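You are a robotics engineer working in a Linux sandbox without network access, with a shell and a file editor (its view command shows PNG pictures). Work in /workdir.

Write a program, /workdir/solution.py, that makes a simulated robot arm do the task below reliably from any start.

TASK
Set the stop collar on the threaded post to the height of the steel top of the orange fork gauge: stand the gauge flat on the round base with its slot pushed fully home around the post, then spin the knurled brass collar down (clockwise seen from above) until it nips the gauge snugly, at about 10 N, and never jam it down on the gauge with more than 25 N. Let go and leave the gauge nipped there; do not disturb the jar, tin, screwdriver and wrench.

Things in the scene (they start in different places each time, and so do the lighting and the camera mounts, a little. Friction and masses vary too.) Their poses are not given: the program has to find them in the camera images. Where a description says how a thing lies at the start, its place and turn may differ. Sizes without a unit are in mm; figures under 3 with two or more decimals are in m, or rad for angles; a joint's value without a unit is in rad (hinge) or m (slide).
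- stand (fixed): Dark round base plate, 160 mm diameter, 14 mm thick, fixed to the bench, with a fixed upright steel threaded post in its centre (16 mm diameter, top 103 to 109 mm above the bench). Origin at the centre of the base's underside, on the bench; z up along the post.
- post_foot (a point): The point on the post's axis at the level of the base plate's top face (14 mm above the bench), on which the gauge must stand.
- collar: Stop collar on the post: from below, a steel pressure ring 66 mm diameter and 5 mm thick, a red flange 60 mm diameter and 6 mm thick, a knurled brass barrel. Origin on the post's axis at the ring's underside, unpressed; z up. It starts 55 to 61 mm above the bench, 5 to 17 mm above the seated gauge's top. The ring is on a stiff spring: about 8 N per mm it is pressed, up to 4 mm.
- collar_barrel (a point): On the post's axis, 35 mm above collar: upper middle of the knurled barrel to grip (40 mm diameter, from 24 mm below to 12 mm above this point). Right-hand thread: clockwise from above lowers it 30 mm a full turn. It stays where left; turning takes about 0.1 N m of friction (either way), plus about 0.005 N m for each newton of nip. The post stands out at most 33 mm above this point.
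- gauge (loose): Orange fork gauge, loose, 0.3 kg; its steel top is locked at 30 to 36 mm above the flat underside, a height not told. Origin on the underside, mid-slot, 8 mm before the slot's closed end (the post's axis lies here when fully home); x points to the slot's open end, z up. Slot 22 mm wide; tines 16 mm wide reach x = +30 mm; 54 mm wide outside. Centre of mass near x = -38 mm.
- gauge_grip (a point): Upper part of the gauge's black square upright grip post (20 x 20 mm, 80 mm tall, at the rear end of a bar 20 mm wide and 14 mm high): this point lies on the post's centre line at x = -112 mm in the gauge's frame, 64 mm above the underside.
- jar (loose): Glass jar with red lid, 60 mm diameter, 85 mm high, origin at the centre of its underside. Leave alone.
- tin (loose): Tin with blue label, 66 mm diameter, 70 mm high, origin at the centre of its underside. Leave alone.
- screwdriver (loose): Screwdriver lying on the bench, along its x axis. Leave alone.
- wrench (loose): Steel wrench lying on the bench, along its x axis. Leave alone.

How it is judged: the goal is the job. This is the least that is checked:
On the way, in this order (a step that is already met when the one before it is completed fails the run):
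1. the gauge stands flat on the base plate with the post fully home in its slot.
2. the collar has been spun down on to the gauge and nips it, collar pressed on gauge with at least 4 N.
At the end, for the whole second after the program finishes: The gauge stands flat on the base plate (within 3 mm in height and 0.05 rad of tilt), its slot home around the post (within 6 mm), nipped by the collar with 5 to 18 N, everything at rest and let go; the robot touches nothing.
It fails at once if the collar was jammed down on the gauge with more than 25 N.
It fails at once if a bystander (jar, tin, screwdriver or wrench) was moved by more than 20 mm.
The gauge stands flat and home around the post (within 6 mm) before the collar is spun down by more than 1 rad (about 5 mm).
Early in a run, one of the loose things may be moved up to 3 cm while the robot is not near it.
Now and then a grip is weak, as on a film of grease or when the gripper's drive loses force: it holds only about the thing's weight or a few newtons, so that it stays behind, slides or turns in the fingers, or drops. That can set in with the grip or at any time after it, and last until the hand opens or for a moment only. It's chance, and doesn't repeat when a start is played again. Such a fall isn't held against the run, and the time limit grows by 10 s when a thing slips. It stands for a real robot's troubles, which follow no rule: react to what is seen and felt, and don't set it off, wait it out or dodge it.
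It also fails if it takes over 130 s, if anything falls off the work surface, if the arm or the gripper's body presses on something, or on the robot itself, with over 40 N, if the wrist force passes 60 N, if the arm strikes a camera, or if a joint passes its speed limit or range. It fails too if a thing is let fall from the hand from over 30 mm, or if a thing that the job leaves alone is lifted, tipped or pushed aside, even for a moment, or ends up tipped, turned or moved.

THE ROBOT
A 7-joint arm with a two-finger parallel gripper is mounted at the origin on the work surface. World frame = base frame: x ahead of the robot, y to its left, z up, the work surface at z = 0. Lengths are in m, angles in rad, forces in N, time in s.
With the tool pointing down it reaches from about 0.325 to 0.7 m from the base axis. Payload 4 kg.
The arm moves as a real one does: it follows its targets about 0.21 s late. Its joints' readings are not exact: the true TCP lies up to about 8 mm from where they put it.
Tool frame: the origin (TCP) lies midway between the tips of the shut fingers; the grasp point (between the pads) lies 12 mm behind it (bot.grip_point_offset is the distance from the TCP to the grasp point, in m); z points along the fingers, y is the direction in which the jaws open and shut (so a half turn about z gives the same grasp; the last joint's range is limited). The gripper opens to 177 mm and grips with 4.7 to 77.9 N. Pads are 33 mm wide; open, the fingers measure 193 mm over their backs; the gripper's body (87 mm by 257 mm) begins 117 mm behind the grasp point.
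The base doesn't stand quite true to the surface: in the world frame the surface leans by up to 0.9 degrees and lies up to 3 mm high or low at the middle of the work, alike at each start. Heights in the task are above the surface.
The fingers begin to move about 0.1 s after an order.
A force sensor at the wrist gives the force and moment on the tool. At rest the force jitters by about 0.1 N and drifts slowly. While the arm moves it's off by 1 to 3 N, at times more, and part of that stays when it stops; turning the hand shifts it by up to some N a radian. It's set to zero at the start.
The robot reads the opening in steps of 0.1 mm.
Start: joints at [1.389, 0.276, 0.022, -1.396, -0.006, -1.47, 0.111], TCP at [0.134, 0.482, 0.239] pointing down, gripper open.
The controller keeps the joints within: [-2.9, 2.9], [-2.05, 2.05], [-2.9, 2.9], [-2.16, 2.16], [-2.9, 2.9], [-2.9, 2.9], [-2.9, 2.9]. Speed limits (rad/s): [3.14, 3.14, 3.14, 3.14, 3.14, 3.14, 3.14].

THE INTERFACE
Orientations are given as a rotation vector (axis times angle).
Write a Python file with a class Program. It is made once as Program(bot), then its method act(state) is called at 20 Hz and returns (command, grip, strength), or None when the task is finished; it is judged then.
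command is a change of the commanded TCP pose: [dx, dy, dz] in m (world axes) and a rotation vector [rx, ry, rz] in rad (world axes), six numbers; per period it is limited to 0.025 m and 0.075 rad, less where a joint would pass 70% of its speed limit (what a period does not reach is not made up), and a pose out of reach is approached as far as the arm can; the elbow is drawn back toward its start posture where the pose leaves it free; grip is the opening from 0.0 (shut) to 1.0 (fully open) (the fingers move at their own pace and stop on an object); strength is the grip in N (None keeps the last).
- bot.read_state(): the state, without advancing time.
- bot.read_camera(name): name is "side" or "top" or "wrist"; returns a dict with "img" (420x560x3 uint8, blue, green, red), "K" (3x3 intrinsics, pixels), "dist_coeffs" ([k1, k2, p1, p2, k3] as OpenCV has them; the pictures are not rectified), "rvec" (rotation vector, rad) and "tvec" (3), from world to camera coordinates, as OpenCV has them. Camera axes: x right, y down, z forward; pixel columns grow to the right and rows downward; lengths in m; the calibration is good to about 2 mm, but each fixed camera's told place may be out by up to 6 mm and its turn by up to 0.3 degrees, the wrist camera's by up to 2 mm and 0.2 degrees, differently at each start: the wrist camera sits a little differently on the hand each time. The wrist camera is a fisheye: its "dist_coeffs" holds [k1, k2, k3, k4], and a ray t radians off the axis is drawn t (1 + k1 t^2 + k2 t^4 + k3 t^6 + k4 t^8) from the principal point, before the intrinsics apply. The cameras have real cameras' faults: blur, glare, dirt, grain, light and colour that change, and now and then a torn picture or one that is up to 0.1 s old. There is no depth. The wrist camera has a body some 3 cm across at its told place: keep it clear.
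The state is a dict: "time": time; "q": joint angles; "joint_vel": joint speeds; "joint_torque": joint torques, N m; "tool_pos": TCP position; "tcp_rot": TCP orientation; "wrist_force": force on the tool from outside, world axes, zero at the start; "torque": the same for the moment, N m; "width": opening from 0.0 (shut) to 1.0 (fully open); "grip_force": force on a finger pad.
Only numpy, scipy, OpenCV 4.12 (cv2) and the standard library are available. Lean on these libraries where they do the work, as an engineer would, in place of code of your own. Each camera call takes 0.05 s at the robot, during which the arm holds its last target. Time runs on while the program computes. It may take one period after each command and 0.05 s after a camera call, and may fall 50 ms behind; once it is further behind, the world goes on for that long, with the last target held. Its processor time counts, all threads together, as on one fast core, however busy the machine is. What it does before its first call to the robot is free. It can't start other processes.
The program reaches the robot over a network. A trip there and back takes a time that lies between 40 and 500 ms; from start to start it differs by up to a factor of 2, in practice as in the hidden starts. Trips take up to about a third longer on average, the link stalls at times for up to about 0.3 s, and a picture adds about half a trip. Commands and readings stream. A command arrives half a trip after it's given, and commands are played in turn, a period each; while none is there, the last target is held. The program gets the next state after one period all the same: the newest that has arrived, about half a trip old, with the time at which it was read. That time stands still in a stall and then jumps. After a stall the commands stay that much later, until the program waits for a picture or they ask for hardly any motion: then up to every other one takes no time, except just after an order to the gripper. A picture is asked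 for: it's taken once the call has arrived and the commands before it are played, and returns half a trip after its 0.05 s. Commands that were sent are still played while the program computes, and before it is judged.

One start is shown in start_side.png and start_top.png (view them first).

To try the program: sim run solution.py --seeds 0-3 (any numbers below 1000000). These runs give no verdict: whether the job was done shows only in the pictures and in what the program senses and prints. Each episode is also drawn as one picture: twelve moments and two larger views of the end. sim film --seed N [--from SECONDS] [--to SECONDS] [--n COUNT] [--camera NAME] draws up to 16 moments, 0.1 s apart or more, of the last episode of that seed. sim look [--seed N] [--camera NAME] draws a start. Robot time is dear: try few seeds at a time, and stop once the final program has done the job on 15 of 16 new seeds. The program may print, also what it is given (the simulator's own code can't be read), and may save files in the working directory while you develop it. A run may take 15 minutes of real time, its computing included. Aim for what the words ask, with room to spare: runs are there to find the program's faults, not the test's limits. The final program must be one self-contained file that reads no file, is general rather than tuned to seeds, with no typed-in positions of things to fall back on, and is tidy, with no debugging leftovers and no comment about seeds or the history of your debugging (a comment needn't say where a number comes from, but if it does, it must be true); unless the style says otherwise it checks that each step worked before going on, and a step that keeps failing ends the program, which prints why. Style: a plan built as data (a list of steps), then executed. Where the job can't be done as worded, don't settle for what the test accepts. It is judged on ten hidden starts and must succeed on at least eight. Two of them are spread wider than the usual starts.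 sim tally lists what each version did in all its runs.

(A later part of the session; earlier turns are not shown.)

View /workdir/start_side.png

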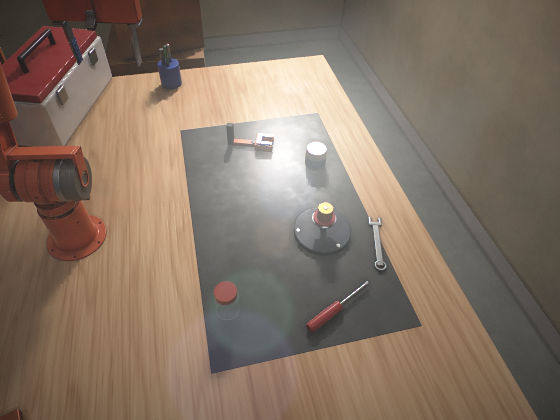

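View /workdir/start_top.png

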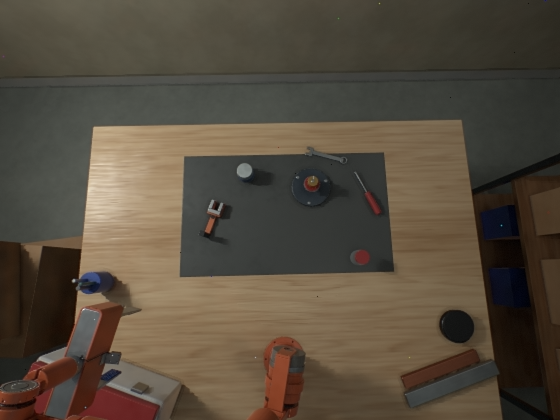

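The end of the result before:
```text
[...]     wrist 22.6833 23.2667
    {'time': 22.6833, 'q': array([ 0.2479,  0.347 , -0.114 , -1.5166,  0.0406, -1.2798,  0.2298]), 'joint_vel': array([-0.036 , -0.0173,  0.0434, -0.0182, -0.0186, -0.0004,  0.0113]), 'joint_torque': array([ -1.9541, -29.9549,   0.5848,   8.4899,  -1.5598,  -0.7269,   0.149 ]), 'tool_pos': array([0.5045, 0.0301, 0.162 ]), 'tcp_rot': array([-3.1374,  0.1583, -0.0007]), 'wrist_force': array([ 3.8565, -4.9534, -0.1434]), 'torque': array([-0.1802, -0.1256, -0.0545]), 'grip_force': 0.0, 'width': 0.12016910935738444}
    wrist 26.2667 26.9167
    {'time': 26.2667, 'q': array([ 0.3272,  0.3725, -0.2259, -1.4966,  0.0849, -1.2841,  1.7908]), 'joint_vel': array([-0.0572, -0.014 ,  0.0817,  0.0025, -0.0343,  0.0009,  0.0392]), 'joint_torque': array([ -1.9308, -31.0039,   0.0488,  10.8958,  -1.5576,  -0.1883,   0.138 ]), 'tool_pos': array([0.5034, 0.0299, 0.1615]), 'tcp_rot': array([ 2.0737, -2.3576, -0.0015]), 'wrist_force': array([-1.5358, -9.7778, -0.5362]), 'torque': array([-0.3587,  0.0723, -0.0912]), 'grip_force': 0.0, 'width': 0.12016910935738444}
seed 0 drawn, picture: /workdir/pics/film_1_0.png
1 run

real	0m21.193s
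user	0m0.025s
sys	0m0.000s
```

```bash
cd /workdir; python3 -c "
import cv2,numpy as np,pickle
from scipy.spatial.transform import Rotation as Ro
np.set_printoptions(precision=4,suppress=True,linewidth=200)
log,pics=pickle.load(open('dev/p1.pkl','rb'))
w=[c['img'] for n,c,s in pics if n=='wrist'][1:]+[c['img'] for n,c,s in pics if n!='wrist'][2:]
cv2.imwrite('dev/a.png',np.vstack([np.hstack(w[i:i+3]) for i in (0,3,6)]))
for n,c,s in pics:
  if n=='wrist':
    R=cv2.Rodrigues(c['rvec'])[0];C=-R.T@c['tvec'];T=Ro.from_rotvec(s['tcp_rot'])
    print(T.inv().apply(C-s['tool_pos']),(T.inv()*Ro.from_matrix(R.T)).as_rotvec())
for st,p,r in log[::2]:
  print(round(st['time'],2),(st['tool_pos']-p)*1000,(Ro.from_rotvec(st['tcp_rot'])*Ro.from_rotvec(r).inv()).as_rotvec(),st['wrist_force'],st['torque'],round(st['width'],3))
" | head -150; python3 -c "import matplotlib"
```

View /workdir/dev/a.png

View /workdir/pics/film_1_0.png

```text
[ 0.0683 -0.0244 -0.2238] [-0.158 -0.159  1.566]
[ 0.0684 -0.0245 -0.2238] [-0.1578 -0.1588  1.566 ]
[ 0.0683 -0.0245 -0.2236] [-0.1584 -0.159   1.5661]
[ 0.0687 -0.0246 -0.2237] [-0.1579 -0.1588  1.5659]
[ 0.0682 -0.0244 -0.2238] [-0.1584 -0.1592  1.566 ]
[ 0.0682 -0.0245 -0.2239] [-0.158  -0.159   1.5659]
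[ 0.0684 -0.0244 -0.2238] [-0.1577 -0.1589  1.5663]
[ 0.0682 -0.0244 -0.2238] [-0.1581 -0.1588  1.5661]
0.0 [-0.343   0.2748  0.0429] [-0.     -0.      0.0009] [0. 0. 0.] [-0.0014 -0.0009 -0.002 ] 1.0
1.63 [-2.9845  2.4639  0.4209] [ 0.0001 -0.      0.0083] [ 0.0288 -0.1837  0.082 ] [-0.01    0.0039 -0.0039] 1.0
1.73 [-8.0929  6.5538  1.0623] [ 0.0001 -0.      0.0224] [ 0.0252 -0.1147 -0.0625] [-0.0037  0.0033  0.0035] 1.0
1.82 [-15.4266  12.4339   1.9745] [ 0.0001 -0.      0.0426] [ 0.1344 -0.1156  0.0336] [-0.0042  0.0047  0.0021] 1.0
1.93 [-24.7621  19.9129   3.1399] [ 0.0001 -0.      0.0684] [ 0.2708 -0.0571 -0.1032] [0.0002 0.0007 0.0017] 1.0
2.0 [-35.8721  28.8116   4.5342] [ 0.0001 -0.      0.0991] [ 0.1313 -0.1684  0.0248] [-0.0053  0.0039 -0.0013] 1.0
2.11 [-48.14    38.829    6.1292] [ 0.0001 -0.0001  0.1332] [-0.5335  0.3971 -0.3223] [ 0.0244  0.0559 -0.002 ] 1.0
2.2 [-58.8911  49.7272   8.8047] [ 0.004  -0.0022  0.1653] [-1.1145  0.3901  0.2195] [0.0342 0.0466 0.0006] 1.0
2.33 [-65.8503  56.9896  10.7171] [ 0.0065 -0.0058  0.1881] [ 0.1095  1.0156 -0.1253] [-0.0062  0.0062  0.0029] 1.0
2.43 [-74.5972  63.5039  12.061 ] [ 0.0057 -0.0059  0.2122] [-0.0087  0.481  -0.515 ] [ 0.0214  0.0359 -0.003 ] 1.0
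2.52 [-84.0445  70.7703  13.3337] [ 0.0053 -0.0058  0.238 ] [-0.5958 -0.027  -0.2224] [ 0.0122  0.0302 -0.0019] 1.0
2.62 [-89.771   75.1727  14.1422] [ 0.0049 -0.0059  0.2537] [ 0.1558 -0.1789 -0.2402] [0.0064 0.0249 0.0012] 1.0
2.72 [-95.9712  80.0909  14.9518] [ 0.0045 -0.006   0.2709] [ 0.6007  1.3147 -1.1245] [-0.0022  0.0116 -0.0082] 1.0
2.83 [-99.2999  82.7309  15.3726] [ 0.0042 -0.006   0.2801] [0.1695 0.4846 0.2226] [-0.0007  0.0142 -0.0072] 1.0
2.92 [-103.3829   86.0195   15.8569] [ 0.0038 -0.006   0.2909] [ 1.5403  0.14   -0.3376] [ 0.0117 -0.0053 -0.0135] 1.0
3.03 [-102.0062   84.9765   15.6615] [ 0.0034 -0.0062  0.2866] [ 1.4723 -0.7022  1.3231] [-0.0029 -0.0256 -0.0087] 1.0
3.12 [-103.0531   85.8796   15.7792] [ 0.0031 -0.0062  0.2899] [ 1.1158 -0.2802 -0.4825] [-0.0261 -0.0259 -0.0041] 1.0
3.23 [-99.9357  83.4132  15.3676] [ 0.0028 -0.0063  0.2814] [ 1.9645 -0.982  -0.6322] [-0.0225 -0.0462 -0.0156] 1.0
3.33 [-96.8306  80.9205  15.5137] [ 0.0036 -0.007   0.2727] [ 1.9958 -1.0737 -0.7621] [-0.0189 -0.0462 -0.0121] 1.0
3.41 [-96.6086  80.6697  16.5088] [ 0.0051 -0.0082  0.272 ] [ 0.8621 -0.9855  0.5483] [-0.0291 -0.0499 -0.0117] 1.0
3.53 [-87.3184  71.2552  15.7147] [ 0.003  -0.0064  0.2436] [ 2.7303 -0.7198 -1.295 ] [-0.038  -0.0618 -0.0176] 1.0
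3.63 [-80.831   64.4541  13.9529] [ 0.0012 -0.0046  0.2232] [ 1.5277 -1.1977 -1.4283] [-0.0453 -0.0797 -0.0183] 1.0
3.73 [-73.0884  56.5022  11.867 ] [-0.0009 -0.0024  0.1989] [ 2.2785 -1.2694 -0.2013] [-0.0501 -0.0806 -0.0205] 1.0
3.81 [-66.8355  51.3706  11.0349] [-0.0009 -0.0024  0.1811] [ 3.0483 -1.6593 -0.6153] [-0.0642 -0.0878 -0.0203] 1.0
3.93 [-51.6613  38.9965   9.1342] [-0.001  -0.0023  0.1384] [ 1.9724 -0.9687 -0.8928] [-0.0564 -0.0907 -0.0213] 1.0
4.03 [-39.8507  29.1955   7.6952] [-0.001  -0.0023  0.105 ] [ 2.453  -0.8012 -0.0001] [-0.0628 -0.1068 -0.0277] 1.0
4.12 [-27.7764  19.2127   6.3249] [-0.0013 -0.0027  0.0712] [ 2.9712 -3.4329 -0.4052] [-0.1342 -0.0985 -0.0313] 1.0
4.22 [-17.3904  12.8479   5.1165] [-0.     -0.0043  0.0458] [ 3.425  -2.6965  0.2469] [-0.0783 -0.1219 -0.0227] 1.0
4.33 [-8.8157  6.9553  4.0613] [-0.0001 -0.0055  0.0244] [ 2.4405 -1.8641 -0.1364] [-0.0752 -0.097  -0.0248] 1.0
4.43 [-2.1977  2.1276  3.2329] [-0.0002 -0.0062  0.0081] [ 3.0867 -1.9998 -0.1058] [-0.0979 -0.1427 -0.0284] 1.0
4.53 [0.721  0.7234 2.6297] [ 0.001  -0.0057  0.    ] [ 3.326  -1.9693 -0.1796] [-0.1037 -0.1271 -0.0257] 1.0
4.63 [1.7517 0.6808 2.3001] [ 0.0024 -0.0049 -0.0032] [ 2.8579 -1.8561 -0.0593] [-0.071  -0.085  -0.0295] 1.0
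4.72 [2.5966 0.4121 2.0344] [ 0.0016 -0.0052 -0.0042] [ 2.9975 -1.9591  0.0106] [-0.074  -0.0976 -0.0229] 1.0
4.83 [3.374  0.4419 1.7371] [ 0.0008 -0.0055 -0.0045] [ 2.9539 -2.0768 -0.1924] [-0.0744 -0.0948 -0.0247] 1.0
4.92 [3.9101 0.589  1.5265] [ 0.0003 -0.0057 -0.0045] [ 3.0416 -1.9245 -0.4104] [-0.0798 -0.1008 -0.0214] 1.0
5.03 [4.3536 0.9567 2.4298] [ 0.0011 -0.0073 -0.0026] [ 3.1209 -2.0068 -0.0803] [-0.0654 -0.1099 -0.0254] 1.0
5.72 [2.3641 1.0891 4.3014] [ 0.0008 -0.0068  0.0118] [ 3.0314 -2.2556 -0.0244] [-0.0858 -0.0955 -0.0268] 1.0
5.83 [0.5009 3.3733 7.5113] [ 0.0007 -0.0068  0.0395] [ 2.9856 -2.1434 -0.1619] [-0.0818 -0.0974 -0.0227] 1.0
5.92 [-2.0691  6.5693 11.972 ] [ 0.0005 -0.0068  0.0778] [ 3.0813 -2.1322 -0.0596] [-0.086  -0.0973 -0.0283] 1.0
5.99 [-5.1957 10.4794 17.426 ] [ 0.0003 -0.0068  0.1246] [ 3.0422 -2.0225 -0.1977] [-0.0859 -0.0999 -0.0262] 1.0
6.12 [-8.7734 14.8569 23.5848] [ 0.0001 -0.0067  0.1773] [ 2.8773 -2.0836 -0.0757] [-0.088  -0.0849 -0.0215] 1.0
6.22 [-12.2737  19.4637  29.7369] [ 0.0001 -0.007   0.2297] [ 2.8994 -2.591  -0.0912] [-0.0907 -0.0984 -0.0252] 1.0
6.33 [-15.5673  23.7818  35.4401] [ 0.0005 -0.008   0.2755] [ 2.8241 -2.1333  0.3302] [-0.0725 -0.1026 -0.0255] 1.0
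6.43 [-17.9788  27.2663  40.5806] [ 0.001 -0.01   0.313] [ 2.7184 -2.3174  0.2114] [-0.0927 -0.0971 -0.0268] 1.0
6.52 [-19.759   29.797   43.8735] [ 0.0001 -0.0102  0.3434] [ 2.3901 -2.8082 -0.3281] [-0.0911 -0.1083 -0.0301] 1.0
6.63 [-19.6283  29.4213  43.7926] [-0.0016 -0.0096  0.3477] [ 3.135  -2.4942 -0.0129] [-0.0936 -0.1021 -0.0343] 1.0
6.71 [-20.1868  30.1487  44.8195] [-0.0019 -0.0094  0.3576] [ 4.2959 -2.5623  0.7175] [-0.0965 -0.1161 -0.0364] 1.0
6.83 [-18.1235  27.5961  41.2513] [-0.0023 -0.0091  0.3275] [ 3.9638 -3.4501  0.1921] [-0.1145 -0.114  -0.0381] 1.0
6.93 [-16.0922  25.0718  37.7029] [-0.0025 -0.0089  0.2971] [ 3.58   -3.1335  0.5821] [-0.1186 -0.1187 -0.0419] 1.0
7.01 [-14.1521  22.667   34.3109] [-0.0027 -0.0088  0.2677] [ 3.5721 -3.7663  0.2987] [-0.1407 -0.1217 -0.0462] 1.0
7.12 [-9.8467 17.2654 26.7546] [-0.0029 -0.0086  0.2015] [ 3.351  -3.4071  0.9703] [-0.137  -0.1198 -0.0483] 1.0
7.23 [-6.0241 12.4506 20.0397] [-0.0031 -0.0084  0.1421] [ 3.9142 -3.1497 -0.4382] [-0.1536 -0.1334 -0.048 ] 1.0
7.32 [-3.3311  9.0031 15.4165] [-0.0032 -0.0083  0.1008] [ 4.19   -4.0363  0.0131] [-0.1626 -0.1227 -0.059 ] 1.0
7.43 [-0.0328  4.5555  9.97  ] [-0.0031 -0.008   0.0519] [ 3.8614 -4.2854 -0.1429] [-0.1831 -0.1453 -0.0564] 1.0
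7.51 [1.6952 1.8434 7.1202] [-0.0031 -0.0074  0.0272] [ 3.75   -4.1341 -0.3351] [-0.1523 -0.1258 -0.0561] 1.0
7.62 [ 3.2669 -0.8883  4.4292] [-0.0037 -0.0072  0.0035] [ 3.9155 -4.8965 -0.6977] [-0.2089 -0.146  -0.0655] 1.0
7.72 [ 3.5166 -1.2203  3.378 ] [-0.0028 -0.0065 -0.0043] [ 4.0688 -4.6246 -0.3042] [-0.1911 -0.1323 -0.0535] 1.0
7.83 [ 3.2326 -0.3713  2.4207] [-0.0019 -0.0052 -0.0064] [ 3.9495 -4.6133 -0.1995] [-0.1729 -0.1257 -0.059 ] 1.0
7.93 [ 3.1978 -0.3638  1.6389] [-0.0032 -0.0044 -0.0062] [ 4.1328 -4.4585 -0.0321] [-0.1804 -0.1401 -0.0641] 1.0
8.02 [ 3.1285 -0.4045  1.0613] [-0.0041 -0.0036 -0.0059] [ 3.8732 -4.9961  0.0659] [-0.1774 -0.1367 -0.0577] 1.0
8.13 [2.9094 0.1213 0.5596] [-0.0047 -0.0031 -0.0055] [ 4.0381 -4.7308 -0.1988] [-0.1729 -0.1317 -0.0537] 1.0
8.79 [2.314  4.4192 1.4487] [-0.0031 -0.0059 -0.005 ] [ 3.8746 -4.8951  0.043 ] [-0.1836 -0.1211 -0.0563] 1.0
8.92 [ 0.4778 12.251   0.0793] [-0.0032 -0.006  -0.005 ] [ 3.7655 -4.9115  0.0693] [-0.1732 -0.129  -0.0551] 1.0
9.02 [-2.0805 23.1081 -1.8334] [-0.0032 -0.006  -0.005 ] [ 3.8242 -4.8744  0.1244] [-0.1825 -0.1252 -0.0532] 1.0
9.12 [-5.2165 36.3876 -4.1841] [-0.0032 -0.0059 -0.0049] [ 3.7754 -4.8483  0.1672] [-0.1831 -0.1219 -0.053 ] 1.0
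9.2 [-8.7461 51.414  -6.8292] [-0.0031 -0.006  -0.005 ] [ 3.8041 -4.9726  0.0222] [-0.1774 -0.1276 -0.058 ] 1.0
9.32 [-12.4032  66.8427  -9.3775] [-0.0029 -0.0063 -0.0034] [ 4.0258 -4.6093  0.0149] [-0.1657 -0.1355 -0.058 ] 1.0
9.43 [-15.0297  79.9269 -11.5438] [-0.002  -0.0074 -0.0016] [ 3.5405 -4.4279  0.4832] [-0.1602 -0.0935 -0.0511] 1.0
9.53 [-16.5515  88.4685 -13.0862] [-0.002  -0.0082 -0.0028] [ 3.7965 -4.3218 -0.311 ] [-0.1503 -0.1228 -0.0566] 1.0
9.61 [-18.5255  95.8671 -14.4793] [-0.0023 -0.0073 -0.0029] [ 4.8106 -5.0372  0.8921] [-0.1659 -0.1103 -0.0527] 1.0
9.72 [-19.1833  98.3731 -14.9942] [-0.0023 -0.0066 -0.0029] [ 3.3884 -4.9155 -0.6087] [-0.179  -0.1363 -0.059 ] 1.0
9.82 [-19.5893  97.5968 -15.2214] [-0.0029 -0.0054 -0.0015] [ 4.4017 -4.2028 -0.1926] [-0.1339 -0.1327 -0.0484] 1.0
9.9 [-20.2245  96.384  -15.7416] [-0.004  -0.0038 -0.002 ] [ 3.2121 -4.1553 -0.3437] [-0.1667 -0.1326 -0.0546] 1.0
10.02 [-18.6266  84.8174 -14.6169] [-0.0053 -0.0017 -0.0017] [ 3.3349 -3.8514 -1.1342] [-0.1687 -0.1164 -0.0506] 1.0
10.12 [-15.3418  71.0318 -12.1918] [-0.0057 -0.0018 -0.0009] [ 4.2848 -4.1278 -0.7495] [-0.1637 -0.147  -0.0562] 1.0
10.2 [-12.5601  59.2148 -10.1344] [-0.0059 -0.0019 -0.0005] [ 3.3799 -4.1563 -0.797 ] [-0.1826 -0.1214 -0.0452] 1.0
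10.32 [-7.9037 38.8221 -6.477 ] [-0.0059 -0.0024 -0.0017] [ 4.4105 -4.8185 -0.1718] [-0.1685 -0.1317 -0.0423] 1.0
10.43 [-4.2193 25.2185 -3.0325] [-0.0056 -0.0047 -0.004 ] [ 4.2771 -4.667   0.0881] [-0.1776 -0.1473 -0.0527] 1.0
10.53 [-1.0029 14.5568  0.2019] [-0.0044 -0.0074 -0.0049] [ 3.8015 -5.392   0.4414] [-0.203  -0.1189 -0.0427] 1.0
10.62 [1.1865 6.0796 2.0453] [-0.0042 -0.0082 -0.0068] [ 4.3955 -5.9431  0.3159] [-0.2435 -0.1293 -0.0555] 1.0
10.72 [2.3332 2.1169 2.5001] [-0.0032 -0.0075 -0.0066] [ 4.0308 -5.3015  0.3474] [-0.208  -0.1293 -0.0595] 1.0
10.82 [2.8124 1.1546 2.4386] [-0.0017 -0.0066 -0.0059] [ 3.7212 -5.1435  0.1222] [-0.1864 -0.1314 -0.0524] 1.0
10.9 [2.9772 0.9586 2.3138] [-0.0012 -0.0061 -0.0054] [ 3.9494 -4.6873  0.1266] [-0.1707 -0.1205 -0.0562] 1.0
11.03 [3.3902 0.4023 2.1316] [-0.0021 -0.0057 -0.0039] [ 3.9032 -4.8553 -0.1298] [-0.1847 -0.1259 -0.0535] 1.0
11.11 [3.6765 0.2366 2.0175] [-0.0025 -0.0056 -0.0036] [ 3.649  -4.9831 -0.3779] [-0.1906 -0.1203 -0.0501] 1.0
11.22 [4.0625 0.0881 1.8537] [-0.003  -0.0055 -0.004 ] [ 3.7077 -4.8368 -0.3066] [-0.1854 -0.1223 -0.0552] 1.0
13.07 [ 3.2451 -0.3537  2.3054] [-0.0032 -0.0055 -0.0049] [ 4.1955 -4.7138 -0.2099] [-0.1759 -0.1389 -0.0586] 1.0
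13.17 [ 3.241  -0.3537  2.3011] [-0.0032 -0.0055 -0.0049] [ 4.0822 -4.6443 -0.1254] [-0.173  -0.1352 -0.0517] 1.0
13.27 [ 3.3652 -0.3441  2.3055] [-0.0032 -0.0058 -0.0049] [ 3.9394 -4.7575 -0.3115] [-0.1862 -0.1382 -0.058 ] 1.0
13.36 [ 3.4087 -0.338   2.311 ] [-0.0032 -0.0059 -0.005 ] [ 3.8614 -4.8991 -0.2714] [-0.1834 -0.1296 -0.0588] 1.0
13.47 [ 3.4597 -0.2968  2.2833] [-0.0031 -0.0059 -0.005 ] [ 3.7462 -4.7681 -0.3607] [-0.1766 -0.1241 -0.0471] 0.969
13.57 [ 3.3847 -0.3492  2.2973] [-0.0032 -0.0058 -0.0049] [ 3.6084 -4.7979 -0.2107] [-0.179  -0.1191 -0.0566] 0.869
13.66 [ 3.3515 -0.3509  2.3014] [-0.0032 -0.0058 -0.0049] [ 3.8681 -4.9603 -0.1908] [-0.1814 -0.1214 -0.0508] 0.767
13.74 [ 3.3487 -0.3576  2.3143] [-0.0032 -0.0058 -0.005 ] [ 3.8782 -4.9392 -0.1932] [-0.1819 -0.1283 -0.0547] 0.673
13.87 [ 3.4922 -0.3412  2.3143] [-0.0031 -0.0061 -0.005 ] [ 3.7292 -4.884  -0.0266] [-0.1753 -0.1289 -0.0523] 0.532
13.97 [ 3.4717 -0.3398  2.3074] [-0.0031 -0.0061 -0.005 ] [ 3.5943 -4.912  -0.0323] [-0.1744 -0.1202 -0.0523] 0.42
14.03 [ 3.4606 -0.3528  2.3095] [-0.0032 -0.006  -0.005 ] [ 3.684  -4.8563 -0.1001] [-0.1772 -0.1214 -0.0508] 0.354
14.17 [ 3.4314 -0.3458  2.3046] [-0.0032 -0.006  -0.005 ] [ 3.6659 -4.7279 -0.0172] [-0.1732 -0.1261 -0.0588] 0.194
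14.27 [ 3.4166 -0.3497  2.3083] [-0.0032 -0.0059 -0.005 ] [ 3.5162 -4.8985 -0.0134] [-0.1796 -0.1212 -0.0538] 0.13
14.37 [ 3.4011 -0.3489  2.3035] [-0.0032 -0.0059 -0.005 ] [ 3.579  -4.7707 -0.0184] [-0.1767 -0.1143 -0.0539] 0.121
14.43 [ 3.3872 -0.3479  2.3045] [-0.0032 -0.0058 -0.005 ] [ 3.678  -4.8422 -0.1248] [-0.1755 -0.1152 -0.052 ] 0.12
14.56 [ 3.367  -0.3515  2.3049] [-0.0032 -0.0058 -0.0049] [ 3.6572 -4.9571  0.0189] [-0.1796 -0.1211 -0.0572] 0.12
14.65 [ 3.5136 -0.3276  2.3165] [-0.0031 -0.0062 -0.005 ] [ 3.7297 -4.9445 -0.1469] [-0.1795 -0.1229 -0.0587] 0.12
14.76 [ 3.4991 -0.3287  2.3058] [-0.0031 -0.0061 -0.005 ] [ 3.7611 -4.9164 -0.2105] [-0.1811 -0.117  -0.0509] 0.12
14.87 [ 3.4832 -0.3323  2.3089] [-0.0032 -0.0061 -0.0049] [ 3.6766 -4.8362 -0.2162] [-0.1805 -0.118  -0.0571] 0.12
14.97 [ 3.4613 -0.3373  2.2975] [-0.0031 -0.006  -0.005 ] [ 3.711  -4.9472 -0.0981] [-0.1798 -0.1276 -0.0523] 0.12
15.07 [ 3.4517 -0.3401  2.3039] [-0.0032 -0.006  -0.005 ] [ 3.6957 -4.8627 -0.1899] [-0.1854 -0.1184 -0.0501] 0.12
15.15 [ 3.4435 -0.3451  2.3073] [-0.0032 -0.006  -0.005 ] [ 3.5406 -4.9129 -0.1662] [-0.1803 -0.1204 -0.0544] 0.12
15.24 [ 3.4329 -0.3363  2.3075] [-0.0032 -0.006  -0.005 ] [ 3.8062 -4.8849 -0.1231] [-0.1836 -0.1232 -0.0517] 0.12
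15.37 [ 3.4201 -0.3436  2.3008] [-0.0032 -0.0059 -0.005 ] [ 3.6525 -4.888  -0.1891] [-0.1815 -0.1194 -0.0541] 0.12
15.45 [ 3.4093 -0.3403  2.3054] [-0.0032 -0.0059 -0.0079] [ 3.775  -4.9014 -0.104 ] [-0.1856 -0.12   -0.0532] 0.12
16.15 [ 3.5044 -0.3246  2.3076] [-0.003  -0.0062 -0.0306] [ 3.7879 -4.8067 -0.1811] [-0.1741 -0.1265 -0.0524] 0.12
16.23 [ 3.5091 -0.3354  2.3001] [-0.0029 -0.0063 -0.0737] [ 3.8369 -4.7073 -0.1915] [-0.175  -0.1216 -0.046 ] 0.12
16.35 [ 3.5037 -0.3325  2.302 ] [-0.0027 -0.0063 -0.1348] [ 3.8042 -4.7283 -0.1366] [-0.1838 -0.1213 -0.0547] 0.12
16.4 [ 3.5084 -0.3363  2.3076] [-0.0025 -0.0065 -0.2115] [ 3.7139 -4.8151 -0.1884] [-0.1733 -0.1216 -0.0601] 0.12
16.54 [ 3.5131 -0.3157  2.3046] [-0.0022 -0.0066 -0.3013] [ 3.7673 -4.8004 -0.1644] [-0.1798 -0.123  -0.0509] 0.12
16.62 [ 3.4937 -0.3235  2.3002] [-0.0019 -0.0067 -0.3969] [ 3.6849 -4.6364 -0.2925] [-0.1708 -0.1205 -0.0563] 0.12
16.75 [ 3.4695 -0.3295  2.2973] [-0.0015 -0.0067 -0.4851] [ 3.6272 -4.4873 -0.0817] [-0.1673 -0.1211 -0.0508] 0.12
16.86 [ 3.4331 -0.3224  2.3026] [-0.001  -0.0068 -0.5674] [ 4.1868 -4.6916  0.1665] [-0.1639 -0.13   -0.0567] 0.12
16.94 [ 3.3925 -0.3286  2.2971] [-0.0005 -0.0067 -0.6474] [ 3.909  -4.8163 -0.4959] [-0.1663 -0.1289 -0.0474] 0.12
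17.06 [ 3.3245 -0.3469  2.2988] [ 0.0001 -0.0066 -0.6936] [ 4.1655 -4.4204  0.2567] [-0.1407 -0.134  -0.05  ] 0.12
17.16 [ 3.2509 -0.3629  2.2938] [ 0.0007 -0.0064 -0.7332] [ 3.5081 -3.0897  0.3568] [-0.1455 -0.1194 -0.0464] 0.12
17.23 [ 3.2003 -0.3812  2.2936] [ 0.0012 -0.0062 -0.7799] [ 3.9337 -3.7566 -0.0638] [-0.1264 -0.124  -0.0394] 0.12
17.35 [ 3.1614 -0.3901  2.2956] [ 0.0019 -0.0059 -0.7707] [ 3.2821 -2.9125 -0.3797] [-0.1036 -0.0984 -0.0312] 0.12
17.46 [ 3.276  -0.3762  2.3015] [ 0.0028 -0.0059 -0.7522] [ 3.0789 -2.2603 -0.6453] [-0.0909 -0.1    -0.0293] 0.12
17.56 [ 3.2828 -0.3814  2.3094] [ 0.0034 -0.0055 -0.7264] [ 2.4064 -0.9939 -1.4643] [-0.0731 -0.0859 -0.0207] 0.12
17.66 [ 3.2801 -0.381   2.313 ] [ 0.004  -0.0051 -0.684 ] [ 1.8315 -0.4795  0.1863] [-0.0512 -0.0664 -0.0194] 0.12
17.75 [ 3.278  -0.3856  2.3208] [ 0.0044 -0.0048 -0.635 ] [ 1.8251 -0.8614 -0.1757] [-0.0236 -0.0582 -0.0105] 0.12
17.86 [ 3.2737 -0.3904  2.3224] [ 0.0048 -0.0043 -0.5494] [ 1.8332 -0.0883 -0.4443] [-0.0202 -0.0416 -0.0111] 0.12
17.94 [ 3.2813 -0.3947  2.3362] [ 0.0051 -0.004  -0.4771] [1.1182 0.2829 0.5334] [-0.0125 -0.0386 -0.0087] 0.12
18.06 [ 3.288  -0.3975  2.3452] [ 0.0054 -0.0037 -0.3582] [ 0.2111  0.1283 -0.1035] [ 0.0066 -0.002  -0.0031] 0.12
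18.16 [ 3.2955 -0.4064  2.355 ] [ 0.0055 -0.0035 -0.264 ] [-0.1701 -0.0933 -0.7358] [ 0.0067  0.0049 -0.0017] 0.12
18.26 [ 3.2909 -0.4089  2.3539] [ 0.0057 -0.0032 -0.1817] [-0.4319 -0.1074 -0.2045] [0.0082 0.0229 0.0026] 0.12
18.36 [ 3.2871 -0.4035  2.3609] [ 0.0058 -0.003  -0.1137] [-0.6596  0.0317  0.7015] [0.0056 0.0422 0.0032] 0.12
18.46 [ 3.2947 -0.4127  2.3588] [ 0.0059 -0.0029 -0.0624] [-0.8009  0.0452  0.1124] [0.0093 0.0353 0.0065] 0.12
18.53 [ 3.2949 -0.407   2.3604] [ 0.0059 -0.0028 -0.0361] [-1.0724  0.1956  0.5   ] [0.0049 0.0497 0.0066] 0.12
18.64 [ 3.2083 -0.4821  2.3724] [ 0.0056 -0.0027 -0.0156] [-1.3907  0.6947 -0.2183] [ 0.0231  0.0588 -0.0002] 0.12
18.75 [ 2.8958 -1.4306  2.4821] [ 0.0039 -0.0028 -0.008 ] [-1.2783 -0.1258 -0.0917] [-0.0184  0.0585 -0.0002] 0.12
18.86 [ 2.4385 -1.3318  2.4719] [ 0.0044 -0.0027 -0.0057] [-1.0241  0.4297 -0.1479] [0.0106 0.0481 0.0022] 0.12
18.95 [ 2.2358 -1.0623  2.6258] [ 0.0048 -0.003  -0.0049] [-0.8984  0.1287 -0.4939] [-0.0018  0.0459  0.0096] 0.12
19.05 [ 2.7535 -0.7628  2.9419] [ 0.0053 -0.0039 -0.0017] [-0.8279 -0.1235 -0.1376] [ 0.0048  0.0429 -0.0049] 0.12
19.78 [ 3.5032 -0.3149  2.2926] [ 0.006  -0.0032  0.0207] [-0.8898  0.4186 -0.0491] [ 0.0079  0.0491 -0.0015] 0.12
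Traceback (most recent call last):
  File "<string>", line 1, in <module>
    import matplotlib
ModuleNotFoundError: No module named 'matplotlib'
```

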